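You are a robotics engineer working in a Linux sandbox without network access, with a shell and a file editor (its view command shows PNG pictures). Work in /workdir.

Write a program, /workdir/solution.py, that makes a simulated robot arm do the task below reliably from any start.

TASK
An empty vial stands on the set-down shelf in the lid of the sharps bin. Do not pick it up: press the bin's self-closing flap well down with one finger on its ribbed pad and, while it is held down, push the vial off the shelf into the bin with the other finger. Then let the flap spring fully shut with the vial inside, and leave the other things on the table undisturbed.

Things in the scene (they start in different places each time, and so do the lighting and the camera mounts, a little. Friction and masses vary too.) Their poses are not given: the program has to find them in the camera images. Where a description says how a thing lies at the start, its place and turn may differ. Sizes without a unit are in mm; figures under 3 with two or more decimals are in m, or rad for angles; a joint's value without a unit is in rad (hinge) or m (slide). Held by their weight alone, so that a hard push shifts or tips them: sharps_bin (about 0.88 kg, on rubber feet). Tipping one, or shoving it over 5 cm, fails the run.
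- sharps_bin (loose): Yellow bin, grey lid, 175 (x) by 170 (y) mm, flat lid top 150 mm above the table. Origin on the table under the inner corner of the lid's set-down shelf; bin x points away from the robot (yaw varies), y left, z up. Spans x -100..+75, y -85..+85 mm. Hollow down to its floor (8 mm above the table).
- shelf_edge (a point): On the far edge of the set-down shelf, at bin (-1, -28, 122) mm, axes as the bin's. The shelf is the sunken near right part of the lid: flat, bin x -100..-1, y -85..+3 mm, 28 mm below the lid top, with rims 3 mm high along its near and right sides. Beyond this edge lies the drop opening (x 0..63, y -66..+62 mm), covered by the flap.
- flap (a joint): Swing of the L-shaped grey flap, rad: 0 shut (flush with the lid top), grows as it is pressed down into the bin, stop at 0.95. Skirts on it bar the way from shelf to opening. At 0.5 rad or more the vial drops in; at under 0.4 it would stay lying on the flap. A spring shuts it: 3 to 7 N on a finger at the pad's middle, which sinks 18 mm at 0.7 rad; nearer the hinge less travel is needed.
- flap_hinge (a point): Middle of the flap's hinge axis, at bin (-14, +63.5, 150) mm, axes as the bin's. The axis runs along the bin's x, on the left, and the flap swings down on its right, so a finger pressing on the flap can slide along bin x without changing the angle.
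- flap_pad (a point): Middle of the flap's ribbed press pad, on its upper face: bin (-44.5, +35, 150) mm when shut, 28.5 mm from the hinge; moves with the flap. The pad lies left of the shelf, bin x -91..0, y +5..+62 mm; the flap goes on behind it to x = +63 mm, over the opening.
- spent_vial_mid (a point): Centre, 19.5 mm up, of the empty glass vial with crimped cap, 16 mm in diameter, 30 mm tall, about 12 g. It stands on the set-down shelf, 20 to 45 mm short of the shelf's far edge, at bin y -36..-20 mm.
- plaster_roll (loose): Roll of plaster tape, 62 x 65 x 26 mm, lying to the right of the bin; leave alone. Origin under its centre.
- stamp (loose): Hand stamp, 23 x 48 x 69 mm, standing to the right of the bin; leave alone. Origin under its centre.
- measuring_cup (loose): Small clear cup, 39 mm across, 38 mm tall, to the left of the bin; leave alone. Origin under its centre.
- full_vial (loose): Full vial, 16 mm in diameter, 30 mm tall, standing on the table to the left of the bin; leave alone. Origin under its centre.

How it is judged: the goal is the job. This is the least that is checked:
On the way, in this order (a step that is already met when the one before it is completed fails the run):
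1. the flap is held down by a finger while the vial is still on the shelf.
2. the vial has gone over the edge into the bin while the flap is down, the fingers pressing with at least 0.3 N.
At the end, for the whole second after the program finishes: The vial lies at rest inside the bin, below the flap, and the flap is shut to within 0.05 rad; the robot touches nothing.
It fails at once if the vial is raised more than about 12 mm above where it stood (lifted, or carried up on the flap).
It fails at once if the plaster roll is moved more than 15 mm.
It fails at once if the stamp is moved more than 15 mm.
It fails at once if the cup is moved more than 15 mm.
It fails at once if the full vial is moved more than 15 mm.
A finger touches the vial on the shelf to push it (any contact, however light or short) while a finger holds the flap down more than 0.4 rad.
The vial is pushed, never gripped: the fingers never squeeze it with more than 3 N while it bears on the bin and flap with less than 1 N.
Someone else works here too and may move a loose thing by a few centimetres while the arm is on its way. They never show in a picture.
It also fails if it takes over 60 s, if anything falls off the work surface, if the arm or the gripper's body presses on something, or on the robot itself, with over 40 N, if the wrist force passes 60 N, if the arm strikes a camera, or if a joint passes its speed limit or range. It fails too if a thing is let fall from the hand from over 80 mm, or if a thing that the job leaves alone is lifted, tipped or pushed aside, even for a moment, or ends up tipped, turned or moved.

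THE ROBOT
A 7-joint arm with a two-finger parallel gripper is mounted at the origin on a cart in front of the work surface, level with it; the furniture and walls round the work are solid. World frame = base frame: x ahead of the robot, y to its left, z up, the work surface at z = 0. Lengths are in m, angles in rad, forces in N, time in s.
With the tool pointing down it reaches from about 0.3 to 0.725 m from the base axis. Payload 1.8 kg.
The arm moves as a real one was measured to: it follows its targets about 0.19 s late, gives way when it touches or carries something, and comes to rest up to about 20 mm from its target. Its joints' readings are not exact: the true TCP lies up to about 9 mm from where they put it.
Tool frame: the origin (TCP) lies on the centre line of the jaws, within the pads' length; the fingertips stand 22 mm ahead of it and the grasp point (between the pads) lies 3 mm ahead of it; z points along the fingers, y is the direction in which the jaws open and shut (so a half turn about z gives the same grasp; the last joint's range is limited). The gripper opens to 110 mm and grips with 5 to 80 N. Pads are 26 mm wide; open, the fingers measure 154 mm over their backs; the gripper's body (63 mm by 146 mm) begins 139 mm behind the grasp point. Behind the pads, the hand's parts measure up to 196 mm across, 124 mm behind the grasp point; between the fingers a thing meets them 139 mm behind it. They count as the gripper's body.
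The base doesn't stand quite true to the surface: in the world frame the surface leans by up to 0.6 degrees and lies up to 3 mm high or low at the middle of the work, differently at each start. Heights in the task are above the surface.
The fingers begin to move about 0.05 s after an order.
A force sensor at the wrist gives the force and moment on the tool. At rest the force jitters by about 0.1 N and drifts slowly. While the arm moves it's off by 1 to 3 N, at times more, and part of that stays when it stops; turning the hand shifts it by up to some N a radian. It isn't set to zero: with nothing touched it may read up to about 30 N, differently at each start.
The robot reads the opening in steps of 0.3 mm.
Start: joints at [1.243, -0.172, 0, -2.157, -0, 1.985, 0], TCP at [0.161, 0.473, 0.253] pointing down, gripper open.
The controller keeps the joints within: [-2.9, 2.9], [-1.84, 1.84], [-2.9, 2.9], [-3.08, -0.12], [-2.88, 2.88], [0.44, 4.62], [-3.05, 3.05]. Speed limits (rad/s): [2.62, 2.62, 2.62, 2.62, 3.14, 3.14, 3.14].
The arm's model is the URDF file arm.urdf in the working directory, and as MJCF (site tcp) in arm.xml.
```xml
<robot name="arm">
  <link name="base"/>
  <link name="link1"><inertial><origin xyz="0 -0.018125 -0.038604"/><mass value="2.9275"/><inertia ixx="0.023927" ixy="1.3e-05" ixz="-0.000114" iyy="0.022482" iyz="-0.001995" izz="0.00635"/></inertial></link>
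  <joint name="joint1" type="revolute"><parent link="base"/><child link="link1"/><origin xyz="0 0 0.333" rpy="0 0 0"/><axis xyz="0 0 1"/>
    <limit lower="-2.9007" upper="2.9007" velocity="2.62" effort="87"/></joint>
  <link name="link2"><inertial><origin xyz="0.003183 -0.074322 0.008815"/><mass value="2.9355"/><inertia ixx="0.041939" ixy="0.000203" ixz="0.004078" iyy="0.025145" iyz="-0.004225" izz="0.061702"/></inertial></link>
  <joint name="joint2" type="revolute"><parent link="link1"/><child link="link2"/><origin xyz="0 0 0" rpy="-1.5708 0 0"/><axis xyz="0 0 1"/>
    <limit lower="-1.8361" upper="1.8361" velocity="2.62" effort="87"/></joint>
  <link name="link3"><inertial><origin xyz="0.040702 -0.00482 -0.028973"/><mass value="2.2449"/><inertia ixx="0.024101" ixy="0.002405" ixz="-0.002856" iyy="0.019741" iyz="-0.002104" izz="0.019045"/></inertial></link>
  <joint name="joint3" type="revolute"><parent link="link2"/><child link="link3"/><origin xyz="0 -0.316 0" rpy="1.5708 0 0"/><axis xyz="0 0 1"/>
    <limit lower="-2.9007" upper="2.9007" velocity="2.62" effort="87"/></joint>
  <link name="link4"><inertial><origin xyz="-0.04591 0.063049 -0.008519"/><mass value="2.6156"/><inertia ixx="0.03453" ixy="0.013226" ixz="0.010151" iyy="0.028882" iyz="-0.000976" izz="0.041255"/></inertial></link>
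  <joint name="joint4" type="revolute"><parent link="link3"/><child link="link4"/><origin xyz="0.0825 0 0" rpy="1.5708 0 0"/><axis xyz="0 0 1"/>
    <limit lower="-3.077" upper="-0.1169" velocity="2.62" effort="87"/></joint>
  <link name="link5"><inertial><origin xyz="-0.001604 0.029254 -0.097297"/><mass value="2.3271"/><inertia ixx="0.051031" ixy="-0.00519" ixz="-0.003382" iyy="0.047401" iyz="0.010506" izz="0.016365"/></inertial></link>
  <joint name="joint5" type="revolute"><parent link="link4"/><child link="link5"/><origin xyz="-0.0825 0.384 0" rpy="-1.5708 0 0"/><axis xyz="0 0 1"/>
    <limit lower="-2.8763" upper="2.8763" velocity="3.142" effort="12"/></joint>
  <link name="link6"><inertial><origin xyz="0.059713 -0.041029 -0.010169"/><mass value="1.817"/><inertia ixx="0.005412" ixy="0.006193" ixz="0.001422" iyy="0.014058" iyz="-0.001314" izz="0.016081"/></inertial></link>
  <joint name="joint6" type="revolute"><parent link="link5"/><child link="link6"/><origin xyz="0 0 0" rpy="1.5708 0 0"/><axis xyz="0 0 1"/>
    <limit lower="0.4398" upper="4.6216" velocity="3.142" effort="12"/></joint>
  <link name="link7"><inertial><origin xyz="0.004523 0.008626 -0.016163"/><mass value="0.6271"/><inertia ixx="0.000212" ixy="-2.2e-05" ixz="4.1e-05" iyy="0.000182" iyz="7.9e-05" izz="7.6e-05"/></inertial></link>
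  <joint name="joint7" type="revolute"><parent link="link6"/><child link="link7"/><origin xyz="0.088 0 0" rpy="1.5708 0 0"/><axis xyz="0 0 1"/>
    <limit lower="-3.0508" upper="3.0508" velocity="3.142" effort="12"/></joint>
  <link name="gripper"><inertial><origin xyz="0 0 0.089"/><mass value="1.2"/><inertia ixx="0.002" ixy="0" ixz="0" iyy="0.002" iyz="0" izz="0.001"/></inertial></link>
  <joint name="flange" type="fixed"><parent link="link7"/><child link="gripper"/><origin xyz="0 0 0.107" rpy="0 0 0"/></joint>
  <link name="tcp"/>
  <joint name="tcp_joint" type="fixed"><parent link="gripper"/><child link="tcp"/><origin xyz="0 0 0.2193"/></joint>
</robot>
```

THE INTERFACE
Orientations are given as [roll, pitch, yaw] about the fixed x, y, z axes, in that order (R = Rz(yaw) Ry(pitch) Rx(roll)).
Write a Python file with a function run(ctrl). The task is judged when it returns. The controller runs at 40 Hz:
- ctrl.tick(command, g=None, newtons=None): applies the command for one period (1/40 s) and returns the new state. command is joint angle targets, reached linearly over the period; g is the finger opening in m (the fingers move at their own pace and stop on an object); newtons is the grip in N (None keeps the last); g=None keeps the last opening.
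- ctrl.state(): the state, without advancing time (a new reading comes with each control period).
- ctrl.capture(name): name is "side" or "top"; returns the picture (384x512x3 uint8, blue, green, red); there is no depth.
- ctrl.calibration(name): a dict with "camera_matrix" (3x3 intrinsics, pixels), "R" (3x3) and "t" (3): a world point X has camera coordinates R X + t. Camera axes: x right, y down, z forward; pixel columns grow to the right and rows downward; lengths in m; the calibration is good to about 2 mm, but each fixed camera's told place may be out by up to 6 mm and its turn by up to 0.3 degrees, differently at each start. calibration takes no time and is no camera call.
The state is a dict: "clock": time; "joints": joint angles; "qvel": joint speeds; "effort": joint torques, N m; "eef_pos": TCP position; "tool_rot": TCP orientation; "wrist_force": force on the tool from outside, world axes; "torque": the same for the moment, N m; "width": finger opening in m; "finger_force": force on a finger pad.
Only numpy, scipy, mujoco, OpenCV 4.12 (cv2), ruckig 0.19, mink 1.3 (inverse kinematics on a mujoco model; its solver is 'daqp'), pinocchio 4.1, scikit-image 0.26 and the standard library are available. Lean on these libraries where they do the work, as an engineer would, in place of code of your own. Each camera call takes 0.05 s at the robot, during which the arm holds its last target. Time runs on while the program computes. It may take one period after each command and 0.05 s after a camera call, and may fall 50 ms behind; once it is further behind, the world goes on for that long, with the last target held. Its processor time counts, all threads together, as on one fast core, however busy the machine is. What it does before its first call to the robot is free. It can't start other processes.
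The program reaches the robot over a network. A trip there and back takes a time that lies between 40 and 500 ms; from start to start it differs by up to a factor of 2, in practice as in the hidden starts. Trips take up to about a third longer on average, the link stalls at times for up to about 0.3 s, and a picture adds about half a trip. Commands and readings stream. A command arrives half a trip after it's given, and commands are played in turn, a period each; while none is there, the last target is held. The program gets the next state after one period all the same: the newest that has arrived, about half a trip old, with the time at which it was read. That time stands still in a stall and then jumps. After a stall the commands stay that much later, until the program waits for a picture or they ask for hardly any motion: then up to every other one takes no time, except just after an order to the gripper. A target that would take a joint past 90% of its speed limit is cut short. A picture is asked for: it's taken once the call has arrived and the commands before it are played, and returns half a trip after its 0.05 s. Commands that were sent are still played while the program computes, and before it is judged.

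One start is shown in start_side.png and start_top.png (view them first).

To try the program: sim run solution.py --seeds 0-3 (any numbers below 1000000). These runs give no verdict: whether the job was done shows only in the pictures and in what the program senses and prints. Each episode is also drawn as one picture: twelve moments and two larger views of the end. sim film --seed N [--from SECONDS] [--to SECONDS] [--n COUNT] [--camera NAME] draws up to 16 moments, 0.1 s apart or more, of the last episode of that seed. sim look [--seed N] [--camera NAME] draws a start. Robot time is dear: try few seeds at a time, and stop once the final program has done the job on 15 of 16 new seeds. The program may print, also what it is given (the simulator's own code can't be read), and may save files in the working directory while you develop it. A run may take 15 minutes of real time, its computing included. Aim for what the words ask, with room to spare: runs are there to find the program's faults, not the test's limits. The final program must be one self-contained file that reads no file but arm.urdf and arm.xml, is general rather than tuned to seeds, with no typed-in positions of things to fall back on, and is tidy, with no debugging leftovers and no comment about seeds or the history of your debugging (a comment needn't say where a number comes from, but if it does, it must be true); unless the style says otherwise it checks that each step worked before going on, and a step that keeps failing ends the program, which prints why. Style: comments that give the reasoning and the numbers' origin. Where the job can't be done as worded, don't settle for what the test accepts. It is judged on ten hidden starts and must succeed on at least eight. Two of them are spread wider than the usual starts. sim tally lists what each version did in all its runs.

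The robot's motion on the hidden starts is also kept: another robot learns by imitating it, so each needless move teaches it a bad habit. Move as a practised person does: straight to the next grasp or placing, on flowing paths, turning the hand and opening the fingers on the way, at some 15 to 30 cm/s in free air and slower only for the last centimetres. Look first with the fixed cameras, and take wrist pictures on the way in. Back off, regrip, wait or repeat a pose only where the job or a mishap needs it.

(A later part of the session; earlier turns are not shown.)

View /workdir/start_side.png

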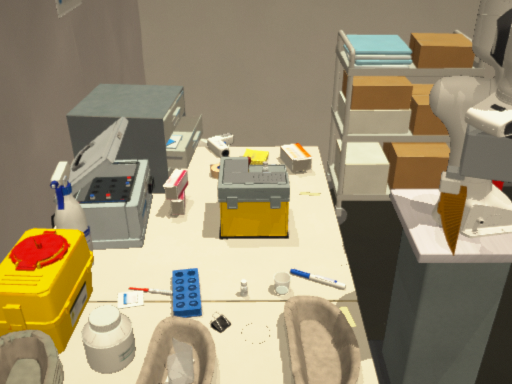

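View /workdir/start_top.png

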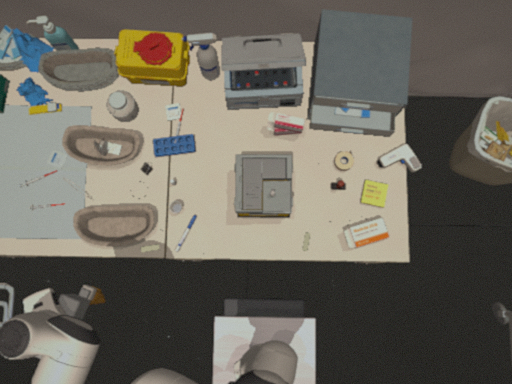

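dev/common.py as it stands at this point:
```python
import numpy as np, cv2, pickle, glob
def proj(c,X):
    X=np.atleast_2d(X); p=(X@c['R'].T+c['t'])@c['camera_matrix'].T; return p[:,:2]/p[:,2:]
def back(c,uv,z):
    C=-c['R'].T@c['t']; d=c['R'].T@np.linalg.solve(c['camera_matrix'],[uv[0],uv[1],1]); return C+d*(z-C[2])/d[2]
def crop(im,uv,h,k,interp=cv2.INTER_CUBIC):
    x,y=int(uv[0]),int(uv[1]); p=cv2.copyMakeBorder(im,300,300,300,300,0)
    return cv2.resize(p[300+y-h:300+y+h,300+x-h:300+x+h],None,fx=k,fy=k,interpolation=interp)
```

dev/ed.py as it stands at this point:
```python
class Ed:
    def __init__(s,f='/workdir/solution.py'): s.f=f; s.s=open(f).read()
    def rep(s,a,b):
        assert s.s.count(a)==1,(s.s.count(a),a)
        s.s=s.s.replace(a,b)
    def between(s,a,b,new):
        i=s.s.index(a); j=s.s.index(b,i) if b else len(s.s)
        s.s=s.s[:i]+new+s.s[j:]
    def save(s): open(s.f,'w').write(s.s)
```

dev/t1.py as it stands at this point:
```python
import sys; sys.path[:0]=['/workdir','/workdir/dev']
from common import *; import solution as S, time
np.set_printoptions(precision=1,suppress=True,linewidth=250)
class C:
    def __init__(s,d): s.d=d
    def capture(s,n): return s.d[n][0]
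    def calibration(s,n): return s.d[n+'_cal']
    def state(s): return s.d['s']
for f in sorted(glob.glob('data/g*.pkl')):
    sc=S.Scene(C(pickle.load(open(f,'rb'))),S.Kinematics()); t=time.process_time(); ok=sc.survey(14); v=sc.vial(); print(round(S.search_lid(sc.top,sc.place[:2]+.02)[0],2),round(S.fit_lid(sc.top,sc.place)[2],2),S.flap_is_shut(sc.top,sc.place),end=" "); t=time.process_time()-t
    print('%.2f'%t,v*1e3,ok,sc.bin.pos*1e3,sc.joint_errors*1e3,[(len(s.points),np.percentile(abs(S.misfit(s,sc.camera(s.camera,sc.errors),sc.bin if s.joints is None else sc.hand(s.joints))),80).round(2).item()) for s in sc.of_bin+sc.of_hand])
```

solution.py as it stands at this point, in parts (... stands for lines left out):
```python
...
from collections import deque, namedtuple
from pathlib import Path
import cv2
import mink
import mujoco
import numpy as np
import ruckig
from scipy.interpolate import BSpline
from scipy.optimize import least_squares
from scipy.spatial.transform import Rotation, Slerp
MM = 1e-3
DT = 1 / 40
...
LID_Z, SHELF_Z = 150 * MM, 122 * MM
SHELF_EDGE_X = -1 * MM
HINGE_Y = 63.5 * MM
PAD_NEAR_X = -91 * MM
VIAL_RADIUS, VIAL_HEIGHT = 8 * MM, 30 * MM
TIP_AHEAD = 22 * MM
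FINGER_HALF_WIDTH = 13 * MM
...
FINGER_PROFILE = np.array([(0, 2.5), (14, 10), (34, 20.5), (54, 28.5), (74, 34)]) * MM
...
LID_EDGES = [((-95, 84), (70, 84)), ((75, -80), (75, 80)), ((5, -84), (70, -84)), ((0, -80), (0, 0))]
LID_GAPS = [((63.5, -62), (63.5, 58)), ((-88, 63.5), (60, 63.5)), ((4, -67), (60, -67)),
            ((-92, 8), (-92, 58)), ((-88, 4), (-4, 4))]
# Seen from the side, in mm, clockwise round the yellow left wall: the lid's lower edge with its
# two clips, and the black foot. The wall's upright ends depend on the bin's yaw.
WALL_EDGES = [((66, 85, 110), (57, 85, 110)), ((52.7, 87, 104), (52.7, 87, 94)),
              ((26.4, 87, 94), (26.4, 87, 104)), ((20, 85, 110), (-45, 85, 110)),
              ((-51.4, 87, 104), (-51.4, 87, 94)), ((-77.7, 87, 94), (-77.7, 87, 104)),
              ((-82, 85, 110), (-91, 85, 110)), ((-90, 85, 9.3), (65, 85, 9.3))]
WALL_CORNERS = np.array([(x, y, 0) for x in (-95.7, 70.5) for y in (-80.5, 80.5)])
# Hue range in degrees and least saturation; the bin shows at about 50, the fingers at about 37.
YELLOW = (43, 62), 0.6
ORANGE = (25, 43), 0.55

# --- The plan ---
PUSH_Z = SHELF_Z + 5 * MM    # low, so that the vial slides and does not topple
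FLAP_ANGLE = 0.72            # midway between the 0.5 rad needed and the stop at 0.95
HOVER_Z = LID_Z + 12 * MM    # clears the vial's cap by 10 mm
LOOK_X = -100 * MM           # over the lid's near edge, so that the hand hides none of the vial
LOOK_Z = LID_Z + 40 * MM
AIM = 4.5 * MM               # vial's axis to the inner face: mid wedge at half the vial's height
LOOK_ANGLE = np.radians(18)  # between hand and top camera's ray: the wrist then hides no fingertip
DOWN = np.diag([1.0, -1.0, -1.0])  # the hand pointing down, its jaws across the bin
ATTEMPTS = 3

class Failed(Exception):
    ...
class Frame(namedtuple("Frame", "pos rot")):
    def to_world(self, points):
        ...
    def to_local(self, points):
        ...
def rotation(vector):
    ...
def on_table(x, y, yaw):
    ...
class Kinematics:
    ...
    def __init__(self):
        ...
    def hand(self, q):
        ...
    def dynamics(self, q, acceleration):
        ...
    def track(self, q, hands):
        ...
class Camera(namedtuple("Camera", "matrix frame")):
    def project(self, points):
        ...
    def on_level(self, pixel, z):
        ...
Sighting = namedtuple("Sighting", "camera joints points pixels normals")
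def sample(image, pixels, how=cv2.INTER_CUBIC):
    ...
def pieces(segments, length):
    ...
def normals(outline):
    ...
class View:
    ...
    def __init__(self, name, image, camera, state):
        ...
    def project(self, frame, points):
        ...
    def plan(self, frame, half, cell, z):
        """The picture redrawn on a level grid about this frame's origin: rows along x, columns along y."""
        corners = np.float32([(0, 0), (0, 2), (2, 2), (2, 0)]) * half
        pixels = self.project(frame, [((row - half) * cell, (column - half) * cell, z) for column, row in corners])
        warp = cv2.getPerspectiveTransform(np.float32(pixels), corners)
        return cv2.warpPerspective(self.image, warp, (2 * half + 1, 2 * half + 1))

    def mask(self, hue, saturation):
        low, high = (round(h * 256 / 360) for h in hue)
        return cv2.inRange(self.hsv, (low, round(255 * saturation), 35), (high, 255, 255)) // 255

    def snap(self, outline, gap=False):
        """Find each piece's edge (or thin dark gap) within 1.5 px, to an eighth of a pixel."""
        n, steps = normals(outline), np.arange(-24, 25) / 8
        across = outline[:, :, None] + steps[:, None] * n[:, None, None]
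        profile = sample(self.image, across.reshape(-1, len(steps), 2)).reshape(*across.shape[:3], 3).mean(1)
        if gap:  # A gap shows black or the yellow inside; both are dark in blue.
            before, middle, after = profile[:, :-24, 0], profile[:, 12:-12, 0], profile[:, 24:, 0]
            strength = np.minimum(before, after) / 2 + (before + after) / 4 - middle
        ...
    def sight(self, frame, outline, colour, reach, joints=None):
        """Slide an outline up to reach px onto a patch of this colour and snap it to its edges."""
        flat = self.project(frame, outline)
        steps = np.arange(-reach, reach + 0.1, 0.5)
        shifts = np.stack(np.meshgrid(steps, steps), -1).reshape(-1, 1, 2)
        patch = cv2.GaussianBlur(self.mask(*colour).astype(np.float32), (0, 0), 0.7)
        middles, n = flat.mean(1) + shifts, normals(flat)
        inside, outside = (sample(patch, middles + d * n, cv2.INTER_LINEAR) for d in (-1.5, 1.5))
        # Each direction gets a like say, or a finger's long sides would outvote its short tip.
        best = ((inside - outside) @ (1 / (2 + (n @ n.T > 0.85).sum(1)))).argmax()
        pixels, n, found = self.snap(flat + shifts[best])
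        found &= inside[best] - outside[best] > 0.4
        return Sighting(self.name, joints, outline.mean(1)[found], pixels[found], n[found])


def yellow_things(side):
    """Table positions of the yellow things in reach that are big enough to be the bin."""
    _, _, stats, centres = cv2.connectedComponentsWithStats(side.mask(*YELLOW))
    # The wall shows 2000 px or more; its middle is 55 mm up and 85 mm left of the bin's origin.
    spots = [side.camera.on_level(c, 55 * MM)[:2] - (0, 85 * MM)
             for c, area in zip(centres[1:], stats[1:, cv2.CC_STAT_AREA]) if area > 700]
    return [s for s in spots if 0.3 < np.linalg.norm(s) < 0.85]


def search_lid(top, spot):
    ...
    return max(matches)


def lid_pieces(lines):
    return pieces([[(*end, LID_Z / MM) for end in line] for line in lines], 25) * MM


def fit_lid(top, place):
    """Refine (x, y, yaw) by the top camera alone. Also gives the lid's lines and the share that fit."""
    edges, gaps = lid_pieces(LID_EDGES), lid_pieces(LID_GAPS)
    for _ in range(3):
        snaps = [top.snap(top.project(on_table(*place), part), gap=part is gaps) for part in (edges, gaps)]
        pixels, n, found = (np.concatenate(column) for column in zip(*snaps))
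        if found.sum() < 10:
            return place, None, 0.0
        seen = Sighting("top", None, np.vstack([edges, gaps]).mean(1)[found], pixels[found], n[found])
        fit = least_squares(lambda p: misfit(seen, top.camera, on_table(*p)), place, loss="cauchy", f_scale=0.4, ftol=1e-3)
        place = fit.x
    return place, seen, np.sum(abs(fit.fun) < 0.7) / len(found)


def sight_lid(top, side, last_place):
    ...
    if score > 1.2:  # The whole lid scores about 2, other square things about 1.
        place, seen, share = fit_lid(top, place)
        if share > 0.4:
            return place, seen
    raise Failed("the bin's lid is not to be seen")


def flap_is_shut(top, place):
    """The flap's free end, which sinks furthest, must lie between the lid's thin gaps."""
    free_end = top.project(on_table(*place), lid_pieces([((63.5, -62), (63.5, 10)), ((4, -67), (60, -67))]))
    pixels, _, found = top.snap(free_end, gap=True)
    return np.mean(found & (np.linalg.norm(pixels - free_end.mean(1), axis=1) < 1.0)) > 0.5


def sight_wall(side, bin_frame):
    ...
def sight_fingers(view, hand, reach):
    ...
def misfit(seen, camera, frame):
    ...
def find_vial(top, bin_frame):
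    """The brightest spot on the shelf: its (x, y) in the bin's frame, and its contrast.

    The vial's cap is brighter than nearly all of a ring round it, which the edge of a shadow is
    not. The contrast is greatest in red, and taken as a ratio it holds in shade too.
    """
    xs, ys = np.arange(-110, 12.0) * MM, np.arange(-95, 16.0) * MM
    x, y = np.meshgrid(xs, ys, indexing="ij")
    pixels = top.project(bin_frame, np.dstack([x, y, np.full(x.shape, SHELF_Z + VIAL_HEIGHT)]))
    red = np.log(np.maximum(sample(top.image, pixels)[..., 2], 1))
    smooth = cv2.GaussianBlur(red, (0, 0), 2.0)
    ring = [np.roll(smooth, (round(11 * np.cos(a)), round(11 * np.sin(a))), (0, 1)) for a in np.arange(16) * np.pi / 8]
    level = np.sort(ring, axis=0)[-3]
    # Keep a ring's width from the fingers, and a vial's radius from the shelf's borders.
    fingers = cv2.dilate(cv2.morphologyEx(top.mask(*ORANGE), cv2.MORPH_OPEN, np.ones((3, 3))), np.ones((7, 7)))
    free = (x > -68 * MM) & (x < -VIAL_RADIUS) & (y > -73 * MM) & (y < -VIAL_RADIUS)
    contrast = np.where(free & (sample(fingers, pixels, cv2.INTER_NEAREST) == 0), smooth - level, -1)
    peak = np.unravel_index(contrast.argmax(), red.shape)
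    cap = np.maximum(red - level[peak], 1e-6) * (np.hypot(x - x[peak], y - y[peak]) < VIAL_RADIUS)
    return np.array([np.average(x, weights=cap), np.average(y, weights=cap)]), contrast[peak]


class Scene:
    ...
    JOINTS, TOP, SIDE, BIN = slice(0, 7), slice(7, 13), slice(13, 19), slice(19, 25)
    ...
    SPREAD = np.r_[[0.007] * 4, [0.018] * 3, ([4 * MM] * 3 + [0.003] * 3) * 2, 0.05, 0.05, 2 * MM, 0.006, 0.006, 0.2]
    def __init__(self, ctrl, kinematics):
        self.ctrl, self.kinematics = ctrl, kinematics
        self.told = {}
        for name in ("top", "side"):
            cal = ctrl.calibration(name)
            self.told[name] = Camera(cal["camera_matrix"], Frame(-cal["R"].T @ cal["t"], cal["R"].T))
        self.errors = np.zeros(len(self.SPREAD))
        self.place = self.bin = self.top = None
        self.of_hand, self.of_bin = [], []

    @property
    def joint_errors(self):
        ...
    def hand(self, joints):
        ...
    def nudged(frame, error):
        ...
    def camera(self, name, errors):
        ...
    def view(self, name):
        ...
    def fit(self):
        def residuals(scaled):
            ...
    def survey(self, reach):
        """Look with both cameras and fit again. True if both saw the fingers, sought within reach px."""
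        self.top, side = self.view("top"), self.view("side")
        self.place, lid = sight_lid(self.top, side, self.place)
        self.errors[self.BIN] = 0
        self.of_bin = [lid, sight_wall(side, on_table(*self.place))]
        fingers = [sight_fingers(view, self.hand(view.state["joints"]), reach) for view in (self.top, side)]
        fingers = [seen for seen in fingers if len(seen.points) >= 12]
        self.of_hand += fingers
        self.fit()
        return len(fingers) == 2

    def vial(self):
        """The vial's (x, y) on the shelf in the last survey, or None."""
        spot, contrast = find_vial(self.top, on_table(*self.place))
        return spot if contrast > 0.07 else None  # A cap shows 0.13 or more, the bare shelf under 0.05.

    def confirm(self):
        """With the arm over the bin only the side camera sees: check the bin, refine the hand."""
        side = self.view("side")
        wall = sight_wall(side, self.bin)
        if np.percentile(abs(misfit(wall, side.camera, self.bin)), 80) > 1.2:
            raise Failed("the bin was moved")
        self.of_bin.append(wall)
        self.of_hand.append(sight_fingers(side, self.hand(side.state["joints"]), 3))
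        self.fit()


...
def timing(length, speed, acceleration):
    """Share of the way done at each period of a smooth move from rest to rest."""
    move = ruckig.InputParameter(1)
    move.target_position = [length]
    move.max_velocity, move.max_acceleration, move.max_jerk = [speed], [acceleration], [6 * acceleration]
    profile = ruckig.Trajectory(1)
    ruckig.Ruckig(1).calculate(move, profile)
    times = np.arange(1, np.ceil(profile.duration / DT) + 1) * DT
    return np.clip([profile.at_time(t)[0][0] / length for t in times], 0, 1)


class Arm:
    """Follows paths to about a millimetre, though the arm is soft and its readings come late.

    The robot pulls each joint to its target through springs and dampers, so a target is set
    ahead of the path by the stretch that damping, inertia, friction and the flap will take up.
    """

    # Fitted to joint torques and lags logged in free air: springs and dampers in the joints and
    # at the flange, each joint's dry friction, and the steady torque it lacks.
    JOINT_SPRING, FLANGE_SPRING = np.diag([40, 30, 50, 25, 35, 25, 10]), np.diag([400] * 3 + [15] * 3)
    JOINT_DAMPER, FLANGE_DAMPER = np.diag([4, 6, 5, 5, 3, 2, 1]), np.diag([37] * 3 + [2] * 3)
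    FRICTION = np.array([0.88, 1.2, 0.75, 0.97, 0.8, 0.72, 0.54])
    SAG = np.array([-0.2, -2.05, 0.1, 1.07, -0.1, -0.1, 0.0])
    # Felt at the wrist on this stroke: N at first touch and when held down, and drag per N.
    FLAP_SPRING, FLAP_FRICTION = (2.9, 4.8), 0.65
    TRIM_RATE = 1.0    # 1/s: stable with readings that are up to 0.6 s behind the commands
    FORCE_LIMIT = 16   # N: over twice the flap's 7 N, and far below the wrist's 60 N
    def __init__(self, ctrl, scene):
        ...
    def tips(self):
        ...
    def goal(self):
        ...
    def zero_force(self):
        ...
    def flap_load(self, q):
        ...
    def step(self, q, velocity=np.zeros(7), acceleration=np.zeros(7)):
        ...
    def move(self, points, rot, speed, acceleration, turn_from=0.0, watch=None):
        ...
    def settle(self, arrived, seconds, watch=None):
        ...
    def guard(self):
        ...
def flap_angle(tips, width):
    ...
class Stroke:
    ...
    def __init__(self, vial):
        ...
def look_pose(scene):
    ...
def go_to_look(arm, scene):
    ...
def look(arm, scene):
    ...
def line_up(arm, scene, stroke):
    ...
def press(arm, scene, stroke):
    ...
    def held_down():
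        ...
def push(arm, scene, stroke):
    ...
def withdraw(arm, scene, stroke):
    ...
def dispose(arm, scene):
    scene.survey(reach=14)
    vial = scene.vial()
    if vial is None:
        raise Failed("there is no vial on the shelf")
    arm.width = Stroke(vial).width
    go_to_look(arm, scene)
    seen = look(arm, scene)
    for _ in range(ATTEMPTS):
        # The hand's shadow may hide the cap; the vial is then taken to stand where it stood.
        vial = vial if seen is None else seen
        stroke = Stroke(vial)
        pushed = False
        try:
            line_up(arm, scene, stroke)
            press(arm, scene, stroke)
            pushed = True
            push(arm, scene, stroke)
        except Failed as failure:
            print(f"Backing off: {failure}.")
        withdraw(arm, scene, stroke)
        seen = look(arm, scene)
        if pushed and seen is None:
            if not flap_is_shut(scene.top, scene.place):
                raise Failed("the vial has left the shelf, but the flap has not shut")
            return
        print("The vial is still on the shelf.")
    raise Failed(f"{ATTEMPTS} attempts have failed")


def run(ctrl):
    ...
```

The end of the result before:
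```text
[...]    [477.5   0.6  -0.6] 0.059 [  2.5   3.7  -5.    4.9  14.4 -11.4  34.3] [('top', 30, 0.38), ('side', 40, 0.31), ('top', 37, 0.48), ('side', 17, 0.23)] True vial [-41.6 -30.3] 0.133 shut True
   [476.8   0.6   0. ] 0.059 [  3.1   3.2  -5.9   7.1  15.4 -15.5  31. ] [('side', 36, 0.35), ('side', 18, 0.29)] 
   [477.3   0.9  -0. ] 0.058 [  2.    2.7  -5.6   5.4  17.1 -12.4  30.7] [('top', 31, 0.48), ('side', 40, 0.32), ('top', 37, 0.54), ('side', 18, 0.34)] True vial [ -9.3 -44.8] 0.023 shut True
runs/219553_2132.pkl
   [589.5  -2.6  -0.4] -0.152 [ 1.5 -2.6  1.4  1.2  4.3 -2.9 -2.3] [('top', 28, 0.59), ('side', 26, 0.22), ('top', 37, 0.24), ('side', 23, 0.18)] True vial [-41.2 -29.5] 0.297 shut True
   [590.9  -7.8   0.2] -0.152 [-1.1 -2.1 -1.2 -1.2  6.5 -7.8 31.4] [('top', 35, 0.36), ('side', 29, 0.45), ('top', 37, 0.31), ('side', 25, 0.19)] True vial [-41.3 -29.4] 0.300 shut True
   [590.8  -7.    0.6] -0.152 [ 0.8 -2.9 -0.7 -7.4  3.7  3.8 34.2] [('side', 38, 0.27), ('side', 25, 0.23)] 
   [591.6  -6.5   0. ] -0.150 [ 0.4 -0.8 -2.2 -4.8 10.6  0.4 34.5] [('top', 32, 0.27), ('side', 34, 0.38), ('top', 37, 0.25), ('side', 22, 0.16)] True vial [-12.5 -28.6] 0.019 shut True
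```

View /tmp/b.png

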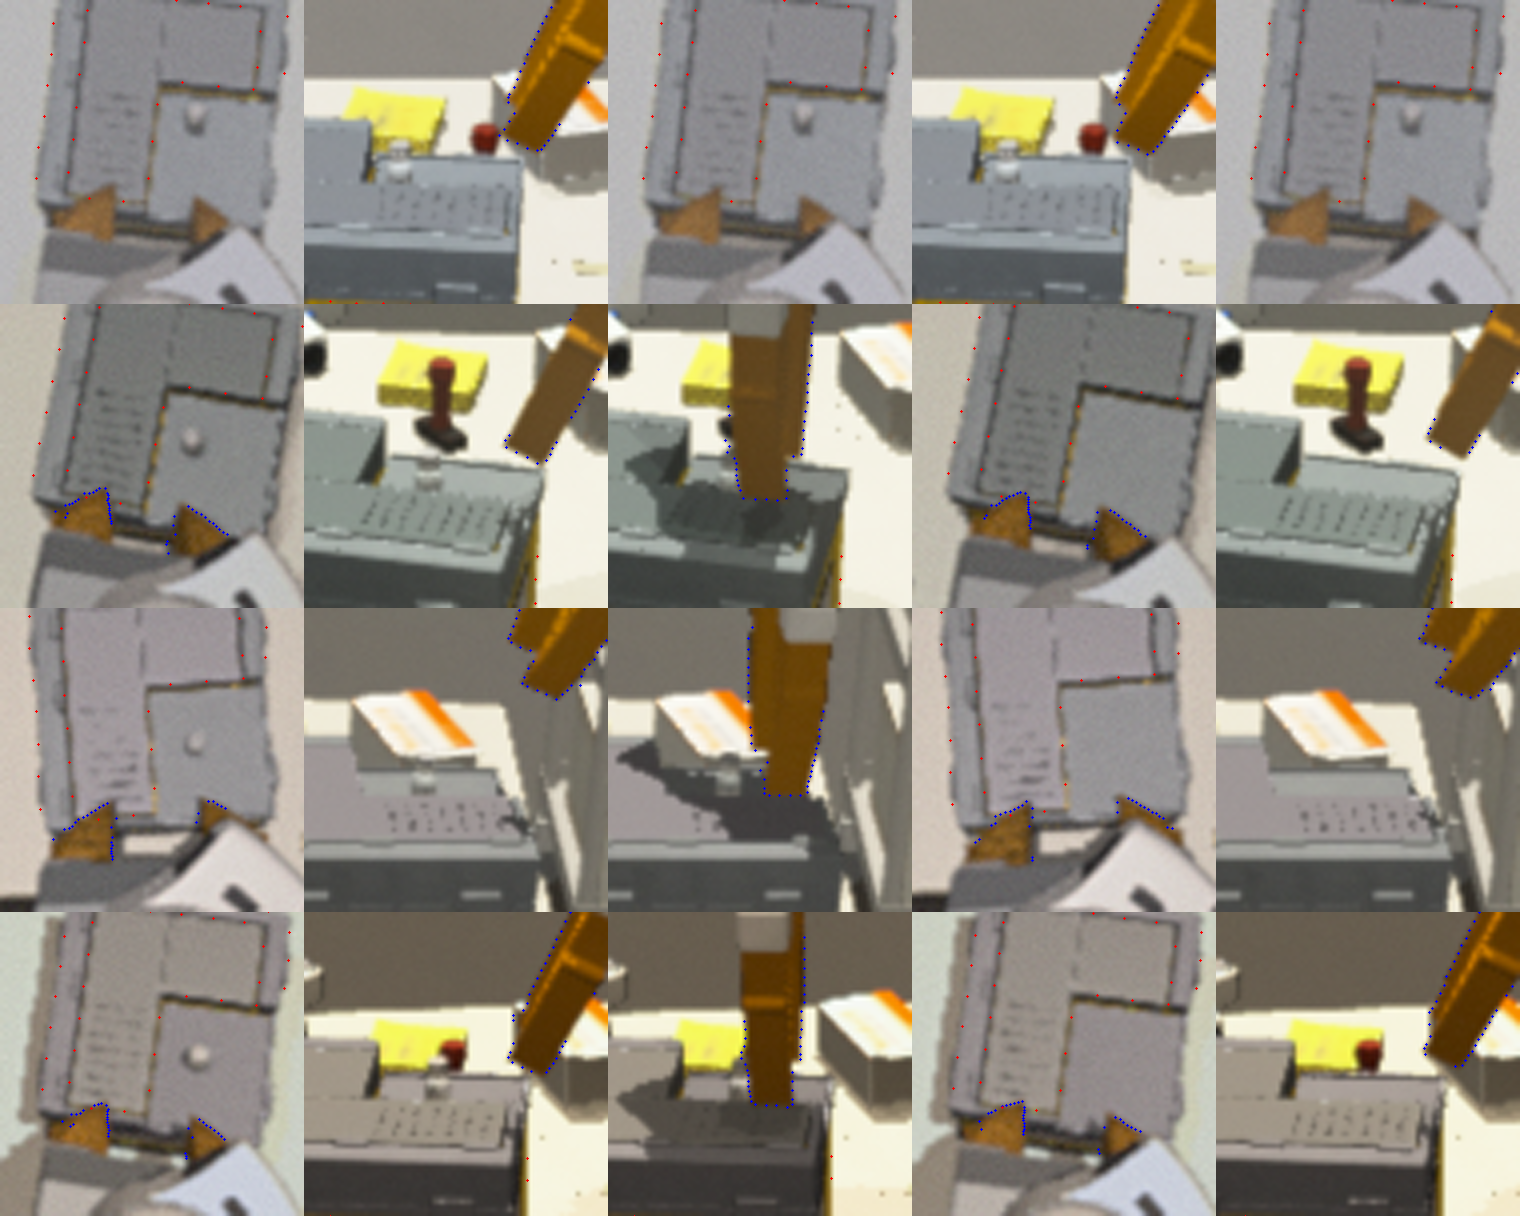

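```bash
cd /workdir; cat > dev/stats.py <<'E'
import sys; sys.path[:0]=['/workdir','/workdir/dev']
from common import *; import solution as S
np.set_printoptions(precision=1,suppress=True,linewidth=250); K=S.Kinematics()
for fn in sys.argv[1:]:
    L=pickle.load(open(fn,'rb')); M={m[0]:m for m in L['marks'][::-1]}
    if 'push' not in M: print(fn,'no push'); continue
    m=M['push']; f=L['fits'][m[5]]; B=S.Frame(*f['bin']); dq=f['errors'][:7]; st=m[2]
    tip=lambda s,f=f:S.Frame(*f['bin']).to_local(K.hand(s['joints']+f['errors'][:7]).pos)*1e3
    T=L['ticks'][M['press'][1]:]; i=[s['finger_force']>.1 for u,s,r in T].index(True)
    zc=[tip(T[i-1][1])[2],tip(T[i][1])[2]]
    kw=[x for x in L['marks'] if x[0]=='withdraw' and x[1]>m[1]][0][1]
    T=[s for u,s,r in L['ticks'][m[1]+8:kw]]; P=np.array([tip(s) for s in T]); ang=[S.flap_angle(p/1e3,st['width']) for p in P]; ff=[s['finger_force'] for s in T]; F=np.array([(s['wrist_force']-m[4])@B.rot for s in T])
    drift=np.array([tip(T[0],g)-P[0] for g in L['fits'][1:] if g is not f])
    print(fn[5:-4],'bin',B.pos[:2]*1e3,'zc %.1f-%.1f'%tuple(zc),'x0 %.1f'%(P[0,0]-st['start'][0]*1e3),'y %.1f %.1f'%(P[:,1].min()-st['end'][1]*1e3,P[:,1].max()-st['end'][1]*1e3),'z %.1f %.1f'%(P[:,2].min(),P[:,2].max()),'xe %.1f'%(P[-1,0]-st['end'][0]*1e3),'ang %.2f %.2f'%(min(ang),max(ang)),'ff %.1f %.1f'%(np.median(ff),max(ff)),'F',np.median(F,0),'drift',*drift,'moved %.0f'%(1e3*np.linalg.norm((L['fits'][-1]['bin'][0]-L['fits'][0]['bin'][0]))))
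E
python dev/stats.py runs/*; cat > dev/col.py <<'E'
import sys; sys.path[:0]=['/workdir','/workdir/dev']
from common import *; import solution as S
K=S.Kinematics(); np.set_printoptions(precision=2,suppress=True,linewidth=250)
for fn in sys.argv[1:]:
    L=pickle.load(open(fn,'rb')); f=L['fits'][1]; B=S.Frame(*f['bin']); o=[]
    class C:
        def calibration(s,n): return L['cal'][n]
    sc=S.Scene(C(),K)
    for n,im,s,k in L['pics'][2:4]:
        cam=sc.camera(n,f['errors']); H=K.hand(s['joints']+f['errors'][:7]); hsv=cv2.cvtColor(im,cv2.COLOR_BGR2HSV_FULL)
        def st(P):
            uv=np.round(cam.project(P)).astype(int); x=hsv[uv[:,1],uv[:,0]]*[360/256,1/255,1]; return 'h%d-%d s%.2f-%.2f v%d'%(*np.percentile(x[:,0],[10,90]),*np.percentile(x[:,1],[10,90]),np.median(x[:,2]))
        o+=[n,st(H.to_world([(.013*(n=='top'),s['width']/2+(y if n=='top' else .003+h*.45),-h) for h in np.arange(.03,.06,.004) for y in (.006,.009,.012)]))]
        if n=='side': o+=['wall',st(B.to_world([(x,.082,z) for x in np.arange(-.08,.06,.01) for z in(.03,.06,.08)]))]
        else: o+=['table',st(B.to_world([(x,.14,0) for x in np.arange(-.02,.06,.004)]))]
    print(*o)
E
python dev/col.py runs/*
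```

```text
219108_1796 bin [628.2  20. ] zc 150.8-149.7 x0 0.2 y -0.4 1.3 z 123.9 128.3 xe -1.2 ang 0.69 0.79 ff 2.4 2.6 F [-2.9 -3.2  3.5] drift [-1.5 -0.5  2.6] [-0.1  0.2  0.1] [-0.2  0.6  0.4] [-0.5  0.9  0.5] [-0.4  1.1  0.4] [-0.4  1.4  0.5] moved 3
runs/219545_2130.pkl no push
219552_2129 bin [594.2  81.7] zc 151.6-150.2 x0 0.0 y 0.0 1.1 z 126.3 128.0 xe 2.0 ang 0.71 0.74 ff 2.3 2.4 F [-2.4 -3.1  3.2] drift [-0.5  0.4  1. ] [-0.7 -0.9 -0.1] moved 1
219553_2128 bin [476.8   0.6] zc 151.0-149.7 x0 0.2 y -0.7 0.4 z 126.1 128.0 xe 0.5 ang 0.70 0.75 ff 2.3 2.5 F [-2.2 -3.3  3.5] drift [-0.6  0.2 -0.2] [-0.2 -0.1 -0.2] moved 2
219553_2132 bin [590.8  -7. ] zc 151.6-150.0 x0 0.1 y -0.9 0.7 z 125.6 128.5 xe 1.7 ang 0.70 0.76 ff 2.3 2.7 F [-2.7 -3.3  3.6] drift [-1.1  0.3  1.7] [-1.1  0.5  0.3] moved 4
top h32-36 s0.59-0.76 v115 table h32-39 s0.13-0.13 v204 side h36-37 s0.94-0.97 v114 wall h49-50 s1.00-1.00 v188
top h26-31 s0.48-0.53 v121 table h0-302 s0.00-0.02 v185 side h37-39 s1.00-1.00 v180 wall h46-46 s1.00-1.00 v180
top h35-36 s0.66-0.79 v106 table h39-49 s0.09-0.11 v193 side h33-37 s0.62-0.82 v102 wall h46-47 s1.00-1.00 v127
top h21-36 s0.16-0.78 v111 table h27-32 s0.11-0.12 v208 side h36-37 s0.93-0.98 v105 wall h45-45 s1.00-1.00 v134
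top h33-35 s0.72-0.79 v127 table h78-85 s0.05-0.07 v208 side h34-36 s0.97-1.00 v96 wall h43-44 s1.00-1.00 v125
```

```bash
cd /workdir/dev; python - <<'E'
from ed import Ed
e=Ed()
e.between("# Hue range in degrees","# --- The plan","""# Hue range in degrees, and the saturations from which a pixel counts in part and in full.
# With the lighting the bin's hue ranges over 43 to 52, the fingers' over 26 to 39.
YELLOW = (36, 64), (0.45, 0.7)
ORANGE = (16, 44), (0.25, 0.48)

""")
e.rep("LOOK_X = -100 * MM           #","LOOK_X = -92 * MM            #")
e.between("    def mask(","    def snap",'''    def mask(self, hue, saturation):
        """How far, from 0 to 1, each pixel has this colour. Nearly black ones have no sure hue."""
        low, high = (round(h * 256 / 360) for h in hue)
        ramp = np.interp(np.arange(256) / 255, saturation, (0, 1)).astype(np.float32)
        return ramp[self.hsv[..., 1]] * (cv2.inRange(self.hsv, (low, 0, 35), (high, 255, 255)) > 0)

''')
e.rep("self.mask(*colour).astype(np.float32)","self.mask(*colour)")
e.rep("cv2.connectedComponentsWithStats(side.mask(*YELLOW))","cv2.connectedComponentsWithStats(np.uint8(side.mask(*YELLOW) > 0.5))")
e.rep("""    fingers = cv2.dilate(cv2.morphologyEx(top.mask(*ORANGE), cv2.MORPH_OPEN, np.ones((3, 3))), np.ones((7, 7)))
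""","""    fingers = cv2.dilate(cv2.erode(np.uint8(top.mask(*ORANGE) > 0.7), np.ones((3, 3))), np.ones((9, 9)))
""")
e.between("def fit_lid","def flap_is_shut",'''def sight_lid(top, side):
    """The bin's (x, y, yaw) by the top camera alone, and the lid's lines as found."""
    score, place = max((search_lid(top, spot) for spot in yellow_things(side)), default=(0, None))
    if score < 1.2:  # The whole lid scores about 2, other square things about 1.
        raise Failed("the bin's lid is not to be seen")
    edges, gaps = lid_pieces(LID_EDGES), lid_pieces(LID_GAPS)
    for _ in range(3):
        snaps = [top.snap(top.project(on_table(*place), part), gap=part is gaps) for part in (edges, gaps)]
        pixels, n, found = (np.concatenate(column) for column in zip(*snaps))
        seen = Sighting("top", None, np.vstack([edges, gaps]).mean(1)[found], pixels[found], n[found])
        place = least_squares(lambda p: misfit(seen, top.camera, on_table(*p)), place,
                              loss="cauchy", f_scale=0.4, ftol=1e-3).x
    return place, seen


''')
e.rep("sight_lid(self.top, side, self.place)","sight_lid(self.top, side)")
e.rep("""        if np.percentile(abs(misfit(wall, side.camera, self.bin)), 80) > 1.2:
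""","""        # A move along one edge leaves that edge in place, so level and upright ones must both fit.
        fits, upright = abs(misfit(wall, side.camera, self.bin)) < 1.2, abs(wall.normals[:, 0]) > 0.7
        if (fits & upright).sum() < 3 or (fits & ~upright).sum() < 8:
""")
e.between("    def vial(self)","    def confirm",'''    def vial(self):
        """The vial's (x, y) on the shelf in the last survey, or None."""
        spot, contrast = find_vial(self.top, on_table(*self.place))
        # A cap shows a contrast of 0.1 to 0.35, by the lid's shade; the bare shelf up to 0.04.
        if contrast < max(0.05, 0.4 * self.cap_contrast):
            return None
        self.cap_contrast = contrast
        return spot

''')
e.rep("        self.of_hand, self.of_bin = [], []\n","        self.of_hand, self.of_bin = [], []\n        self.cap_contrast = 0.0\n")
e.rep("FORCE_LIMIT = 16   # N: over twice the flap's 7 N","FORCE_LIMIT = 14   # N: twice the flap's 7 N")
e.rep("""    if vial is None:
        raise Failed("there is no vial on the shelf")
    arm.width = Stroke(vial).width
""","""    if vial is not None:
        arm.width = Stroke(vial).width
""")
e.rep("""        stroke = Stroke(vial)
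        pushed""","""        if vial is None:
            raise Failed("no vial is to be seen on the shelf")
        stroke = Stroke(vial)
        pushed""")
e.rep("""            print(f"Backing off: {failure}.")
""","""            print(f"Backing off: {failure}.")
            arm.trim[:] = 0  # It may have wound up against whatever was in the way.
""")
e.save()
E
cd ..; cat >> dev/replay.py <<'E'
E
sed -i 's/round(S.fit_lid(sc.top,sc.place)\[2\],2),//' dev/t1.py; python dev/t1.py; python dev/replay.py runs/2195* ; python - <<'E'
import sys; sys.path[:0]=['/workdir','/workdir/dev']
from common import *; import solution as S
K=S.Kinematics(); np.set_printoptions(precision=1,suppress=True)
for fn in sorted(glob.glob('runs/2195*')):
    L=pickle.load(open(fn,'rb')); print([K.dynamics(s['joints'],np.zeros(7))[0]@s['qvel']*1e3 for n,im,s,k in L['pics'][2:]])
E
```

View /tmp/b.png

```text
1.95 True 0.76 [-35.4 -29.8] True [591.5  39.6  -0.4] [ 1.8 -0.2  1.7 -0.8  8.8 -3.   3. ] [(36, 0.29), (27, 0.12), (24, 0.29), (27, 0.26)]
2.32 True 0.54 [-41.6 -30.6] True [476.7   2.6   1.1] [ 1.5 -1.5  1.5 -1.1  8.  -7.6  6.5] [(37, 0.48), (17, 0.26), (28, 0.47), (27, 0.24)]
2.38 True 0.64 [-22.3 -20.4] True [628.   21.2  -0.2] [ 0.2  0.5 -0.1 -0.4  9.1 -2.6 -2.7] [(37, 0.47), (27, 0.14), (27, 0.39), (27, 0.22)]
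2.26 True 0.50 [-29.1 -23.5] True [559.6  28.9  -0.3] [-1.3  1.5 -1.5 -0.   3.5  3.   1.1] [(37, 0.45), (27, 0.12), (27, 0.36), (25, 0.27)]
2.2 True 0.50 [-41.2 -29.5] True [589.3  -3.   -0.3] [ 2.  -2.   1.9  1.1  3.1 -4.  -3.8] [(37, 0.25), (23, 0.18), (27, 0.58), (27, 0.19)]
2.3 True 0.47 [-27.9 -27.8] True [615.2 125.8  -0.8] [ 0.6 -0.   0.3 -0.1  9.3 -9.8 -0.7] [(35, 0.44), (27, 0.25), (26, 0.4), (27, 0.28)]
2.22 True 0.45 [-19.1 -26. ] True [571.5   9.1   1.1] [ 3.7  3.3  3.8 -3.7  2.8 -7.4 -0.4] [(35, 0.62), (22, 0.18), (28, 0.27), (27, 0.22)]
2.29 True 0.48 [-35.4 -20.8] True [595.7  82.8   1.1] [ 1.1  1.6  1.  -1.9  7.2 -2.7  0.6] [(36, 0.52), (26, 0.16), (27, 0.49), (27, 0.2)]
2.06 True 0.48 [-22.1 -30.7] True [541.  123.9   0.5] [  1.2  -2.4   1.1  -0.9   7.2 -13.7   0.2] [(37, 0.51), (26, 0.14), (26, 0.31), (26, 0.24)]
2.04 True 0.50 [-26.  -22.1] True [515.8 -49.3  -0.8] [-0.8 -0.2 -1.1  2.2  5.3 -2.5 -7.8] [(32, 0.19), (24, 0.23), (27, 0.66), (27, 0.18)]
runs/219545_2130.pkl
   [571.6   9.1   1.1] -0.084 [ 3.7  3.2  3.8 -3.7  2.3 -7.5  0. ] [('top', 28, 0.27), ('side', 27, 0.27), ('top', 35, 0.62), ('side', 22, 0.18)] True vial [-19.1 -26. ] 0.180 shut True
   [572.7   9.3   1.5] -0.085 [-1.2  6.8  2.  -0.4 11.3 -1.4 39.6] [('top', 34, 0.3), ('side', 33, 0.32), ('top', 36, 0.66), ('side', 22, 0.15)] True vial [-19.2 -25.7] 0.187 shut True
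   [572.8   9.1   1.6] -0.084 [-0.7  7.3  0.7 -0.7 13.3 -0.2 38.8] [('top', 33, 0.31), ('side', 35, 0.25), ('top', 35, 0.7), ('side', 17, 0.17)] True vial [-19.2 -25.7] 0.181 shut True
   [572.9   8.9   1.8] -0.085 [-0.4  7.2 -0.1 -0.8 13.9  0.3 38. ] [('top', 33, 0.28), ('side', 35, 0.24), ('top', 35, 0.67), ('side', 15, 0.17)] True vial [-19.3 -25.6] 0.174 shut True
runs/219552_2129.pkl
   [595.7  82.9   1.1] -0.188 [ 1.3  1.6  1.2 -1.9  6.2 -2.6  0.5] [('top', 27, 0.5), ('side', 27, 0.21), ('top', 36, 0.52), ('side', 26, 0.15)] True vial [-35.4 -20.8] 0.217 shut True
   [595.   81.1   1.6] -0.189 [ 1.1  4.3 -0.6 -1.4 11.7 -2.4 27. ] [('top', 44, 0.34), ('side', 22, 0.32), ('top', 35, 0.5), ('side', 26, 0.29)] True vial [-35.5 -20.8] 0.222 shut True
   [594.7  81.6   1.3] -0.189 [ 2.5  6.2 -0.6 -2.9 10.   1.8 27. ] [('side', 35, 0.24), ('side', 27, 0.16)] 
   [595.9  82.3   1.5] -0.189 [ 3.6  5.7 -2.4 -3.1 12.6  1.7 27.2] [('top', 46, 0.35), ('side', 18, 0.41), ('top', 36, 0.41), ('side', 25, 0.24)] True vial [-37.6 -31.8] 0.017 shut True
runs/219553_2128.pkl
   [476.6   2.6   1. ] 0.059 [ 1.4 -1.5  1.4 -1.   8.5 -7.7  6. ] [('top', 27, 0.45), ('side', 27, 0.24), ('top', 37, 0.48), ('side', 17, 0.26)] True vial [-41.6 -30.6] 0.136 shut True
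   [477.5   0.6  -0.6] 0.059 [  1.9   3.4  -5.    4.3  15.9 -10.4  32.1] [('top', 35, 0.43), ('side', 40, 0.35), ('top', 37, 0.51), ('side', 16, 0.25)] True vial [-41.6 -30.3] 0.133 shut True
   [476.8   0.7  -0.2] 0.059 [  2.5   3.1  -5.7   6.5  16.5 -14.7  29.3] [('side', 36, 0.33), ('side', 17, 0.24)] 
   [477.4   0.9  -0.3] 0.059 [  1.6   2.1  -5.2   4.4  17.6 -10.9  29.3] [('top', 36, 0.44), ('side', 40, 0.3), ('top', 37, 0.59), ('side', 16, 0.29)] True vial [ -9.4 -44.8] 0.024 shut True
runs/219553_2132.pkl
   [589.2  -3.1  -0.4] -0.152 [ 1.8 -2.1  1.7  1.2  4.1 -4.6 -4.3] [('top', 28, 0.5), ('side', 27, 0.18), ('top', 37, 0.25), ('side', 23, 0.18)] True vial [-41.2 -29.5] 0.297 shut True
   [590.3  -8.2   0.2] -0.151 [-1.1 -0.3 -1.5  0.4  8.4 -9.2 36.2] [('top', 34, 0.37), ('side', 33, 0.34), ('top', 37, 0.32), ('side', 26, 0.23)] True vial [-41.3 -29.4] 0.299 shut True
   [590.2  -7.5   0.3] -0.151 [ 0.8 -1.8 -1.7 -5.3  6.6  0.6 34.1] [('side', 38, 0.34), ('side', 26, 0.22)] 
   [590.7  -6.9   0.1] -0.150 [ 0.4 -0.2 -2.5 -2.9 11.5 -3.  35. ] [('top', 39, 0.37), ('side', 35, 0.41), ('top', 37, 0.29), ('side', 24, 0.16)] True vial [-12.5 -28.6] 0.019 shut True
[array([-0.4,  1.3, -1.1]), array([-0.1,  0.1,  0. ]), array([0.6, 0.7, 0.8]), array([ 0.1, -0.3,  0.2]), array([-0.1, -0. ,  0.1]), array([0.2, 0. , 0.4])]
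[array([-3.3,  3.9, -3.2]), array([-0.4,  0.6, -0.5]), array([-0.5,  0.3,  0.4]), array([ 0.8,  1. , -1.2]), array([-0. ,  0. , -0.4])]
[array([ 0.9,  0.5, -1.1]), array([ 0.3, -0.1,  0.7]), array([2.4, 2.3, 1.9]), array([-1.1, -1. , -0.6]), array([-0.1, -0.2,  0.2])]
[array([-0.1, -0.2, -1.4]), array([-0.5, -0.3, -0.7]), array([0. , 1.5, 0.7]), array([ 0.3,  0.4, -0.9]), array([ 0.1, -0.2,  0.1])]
```

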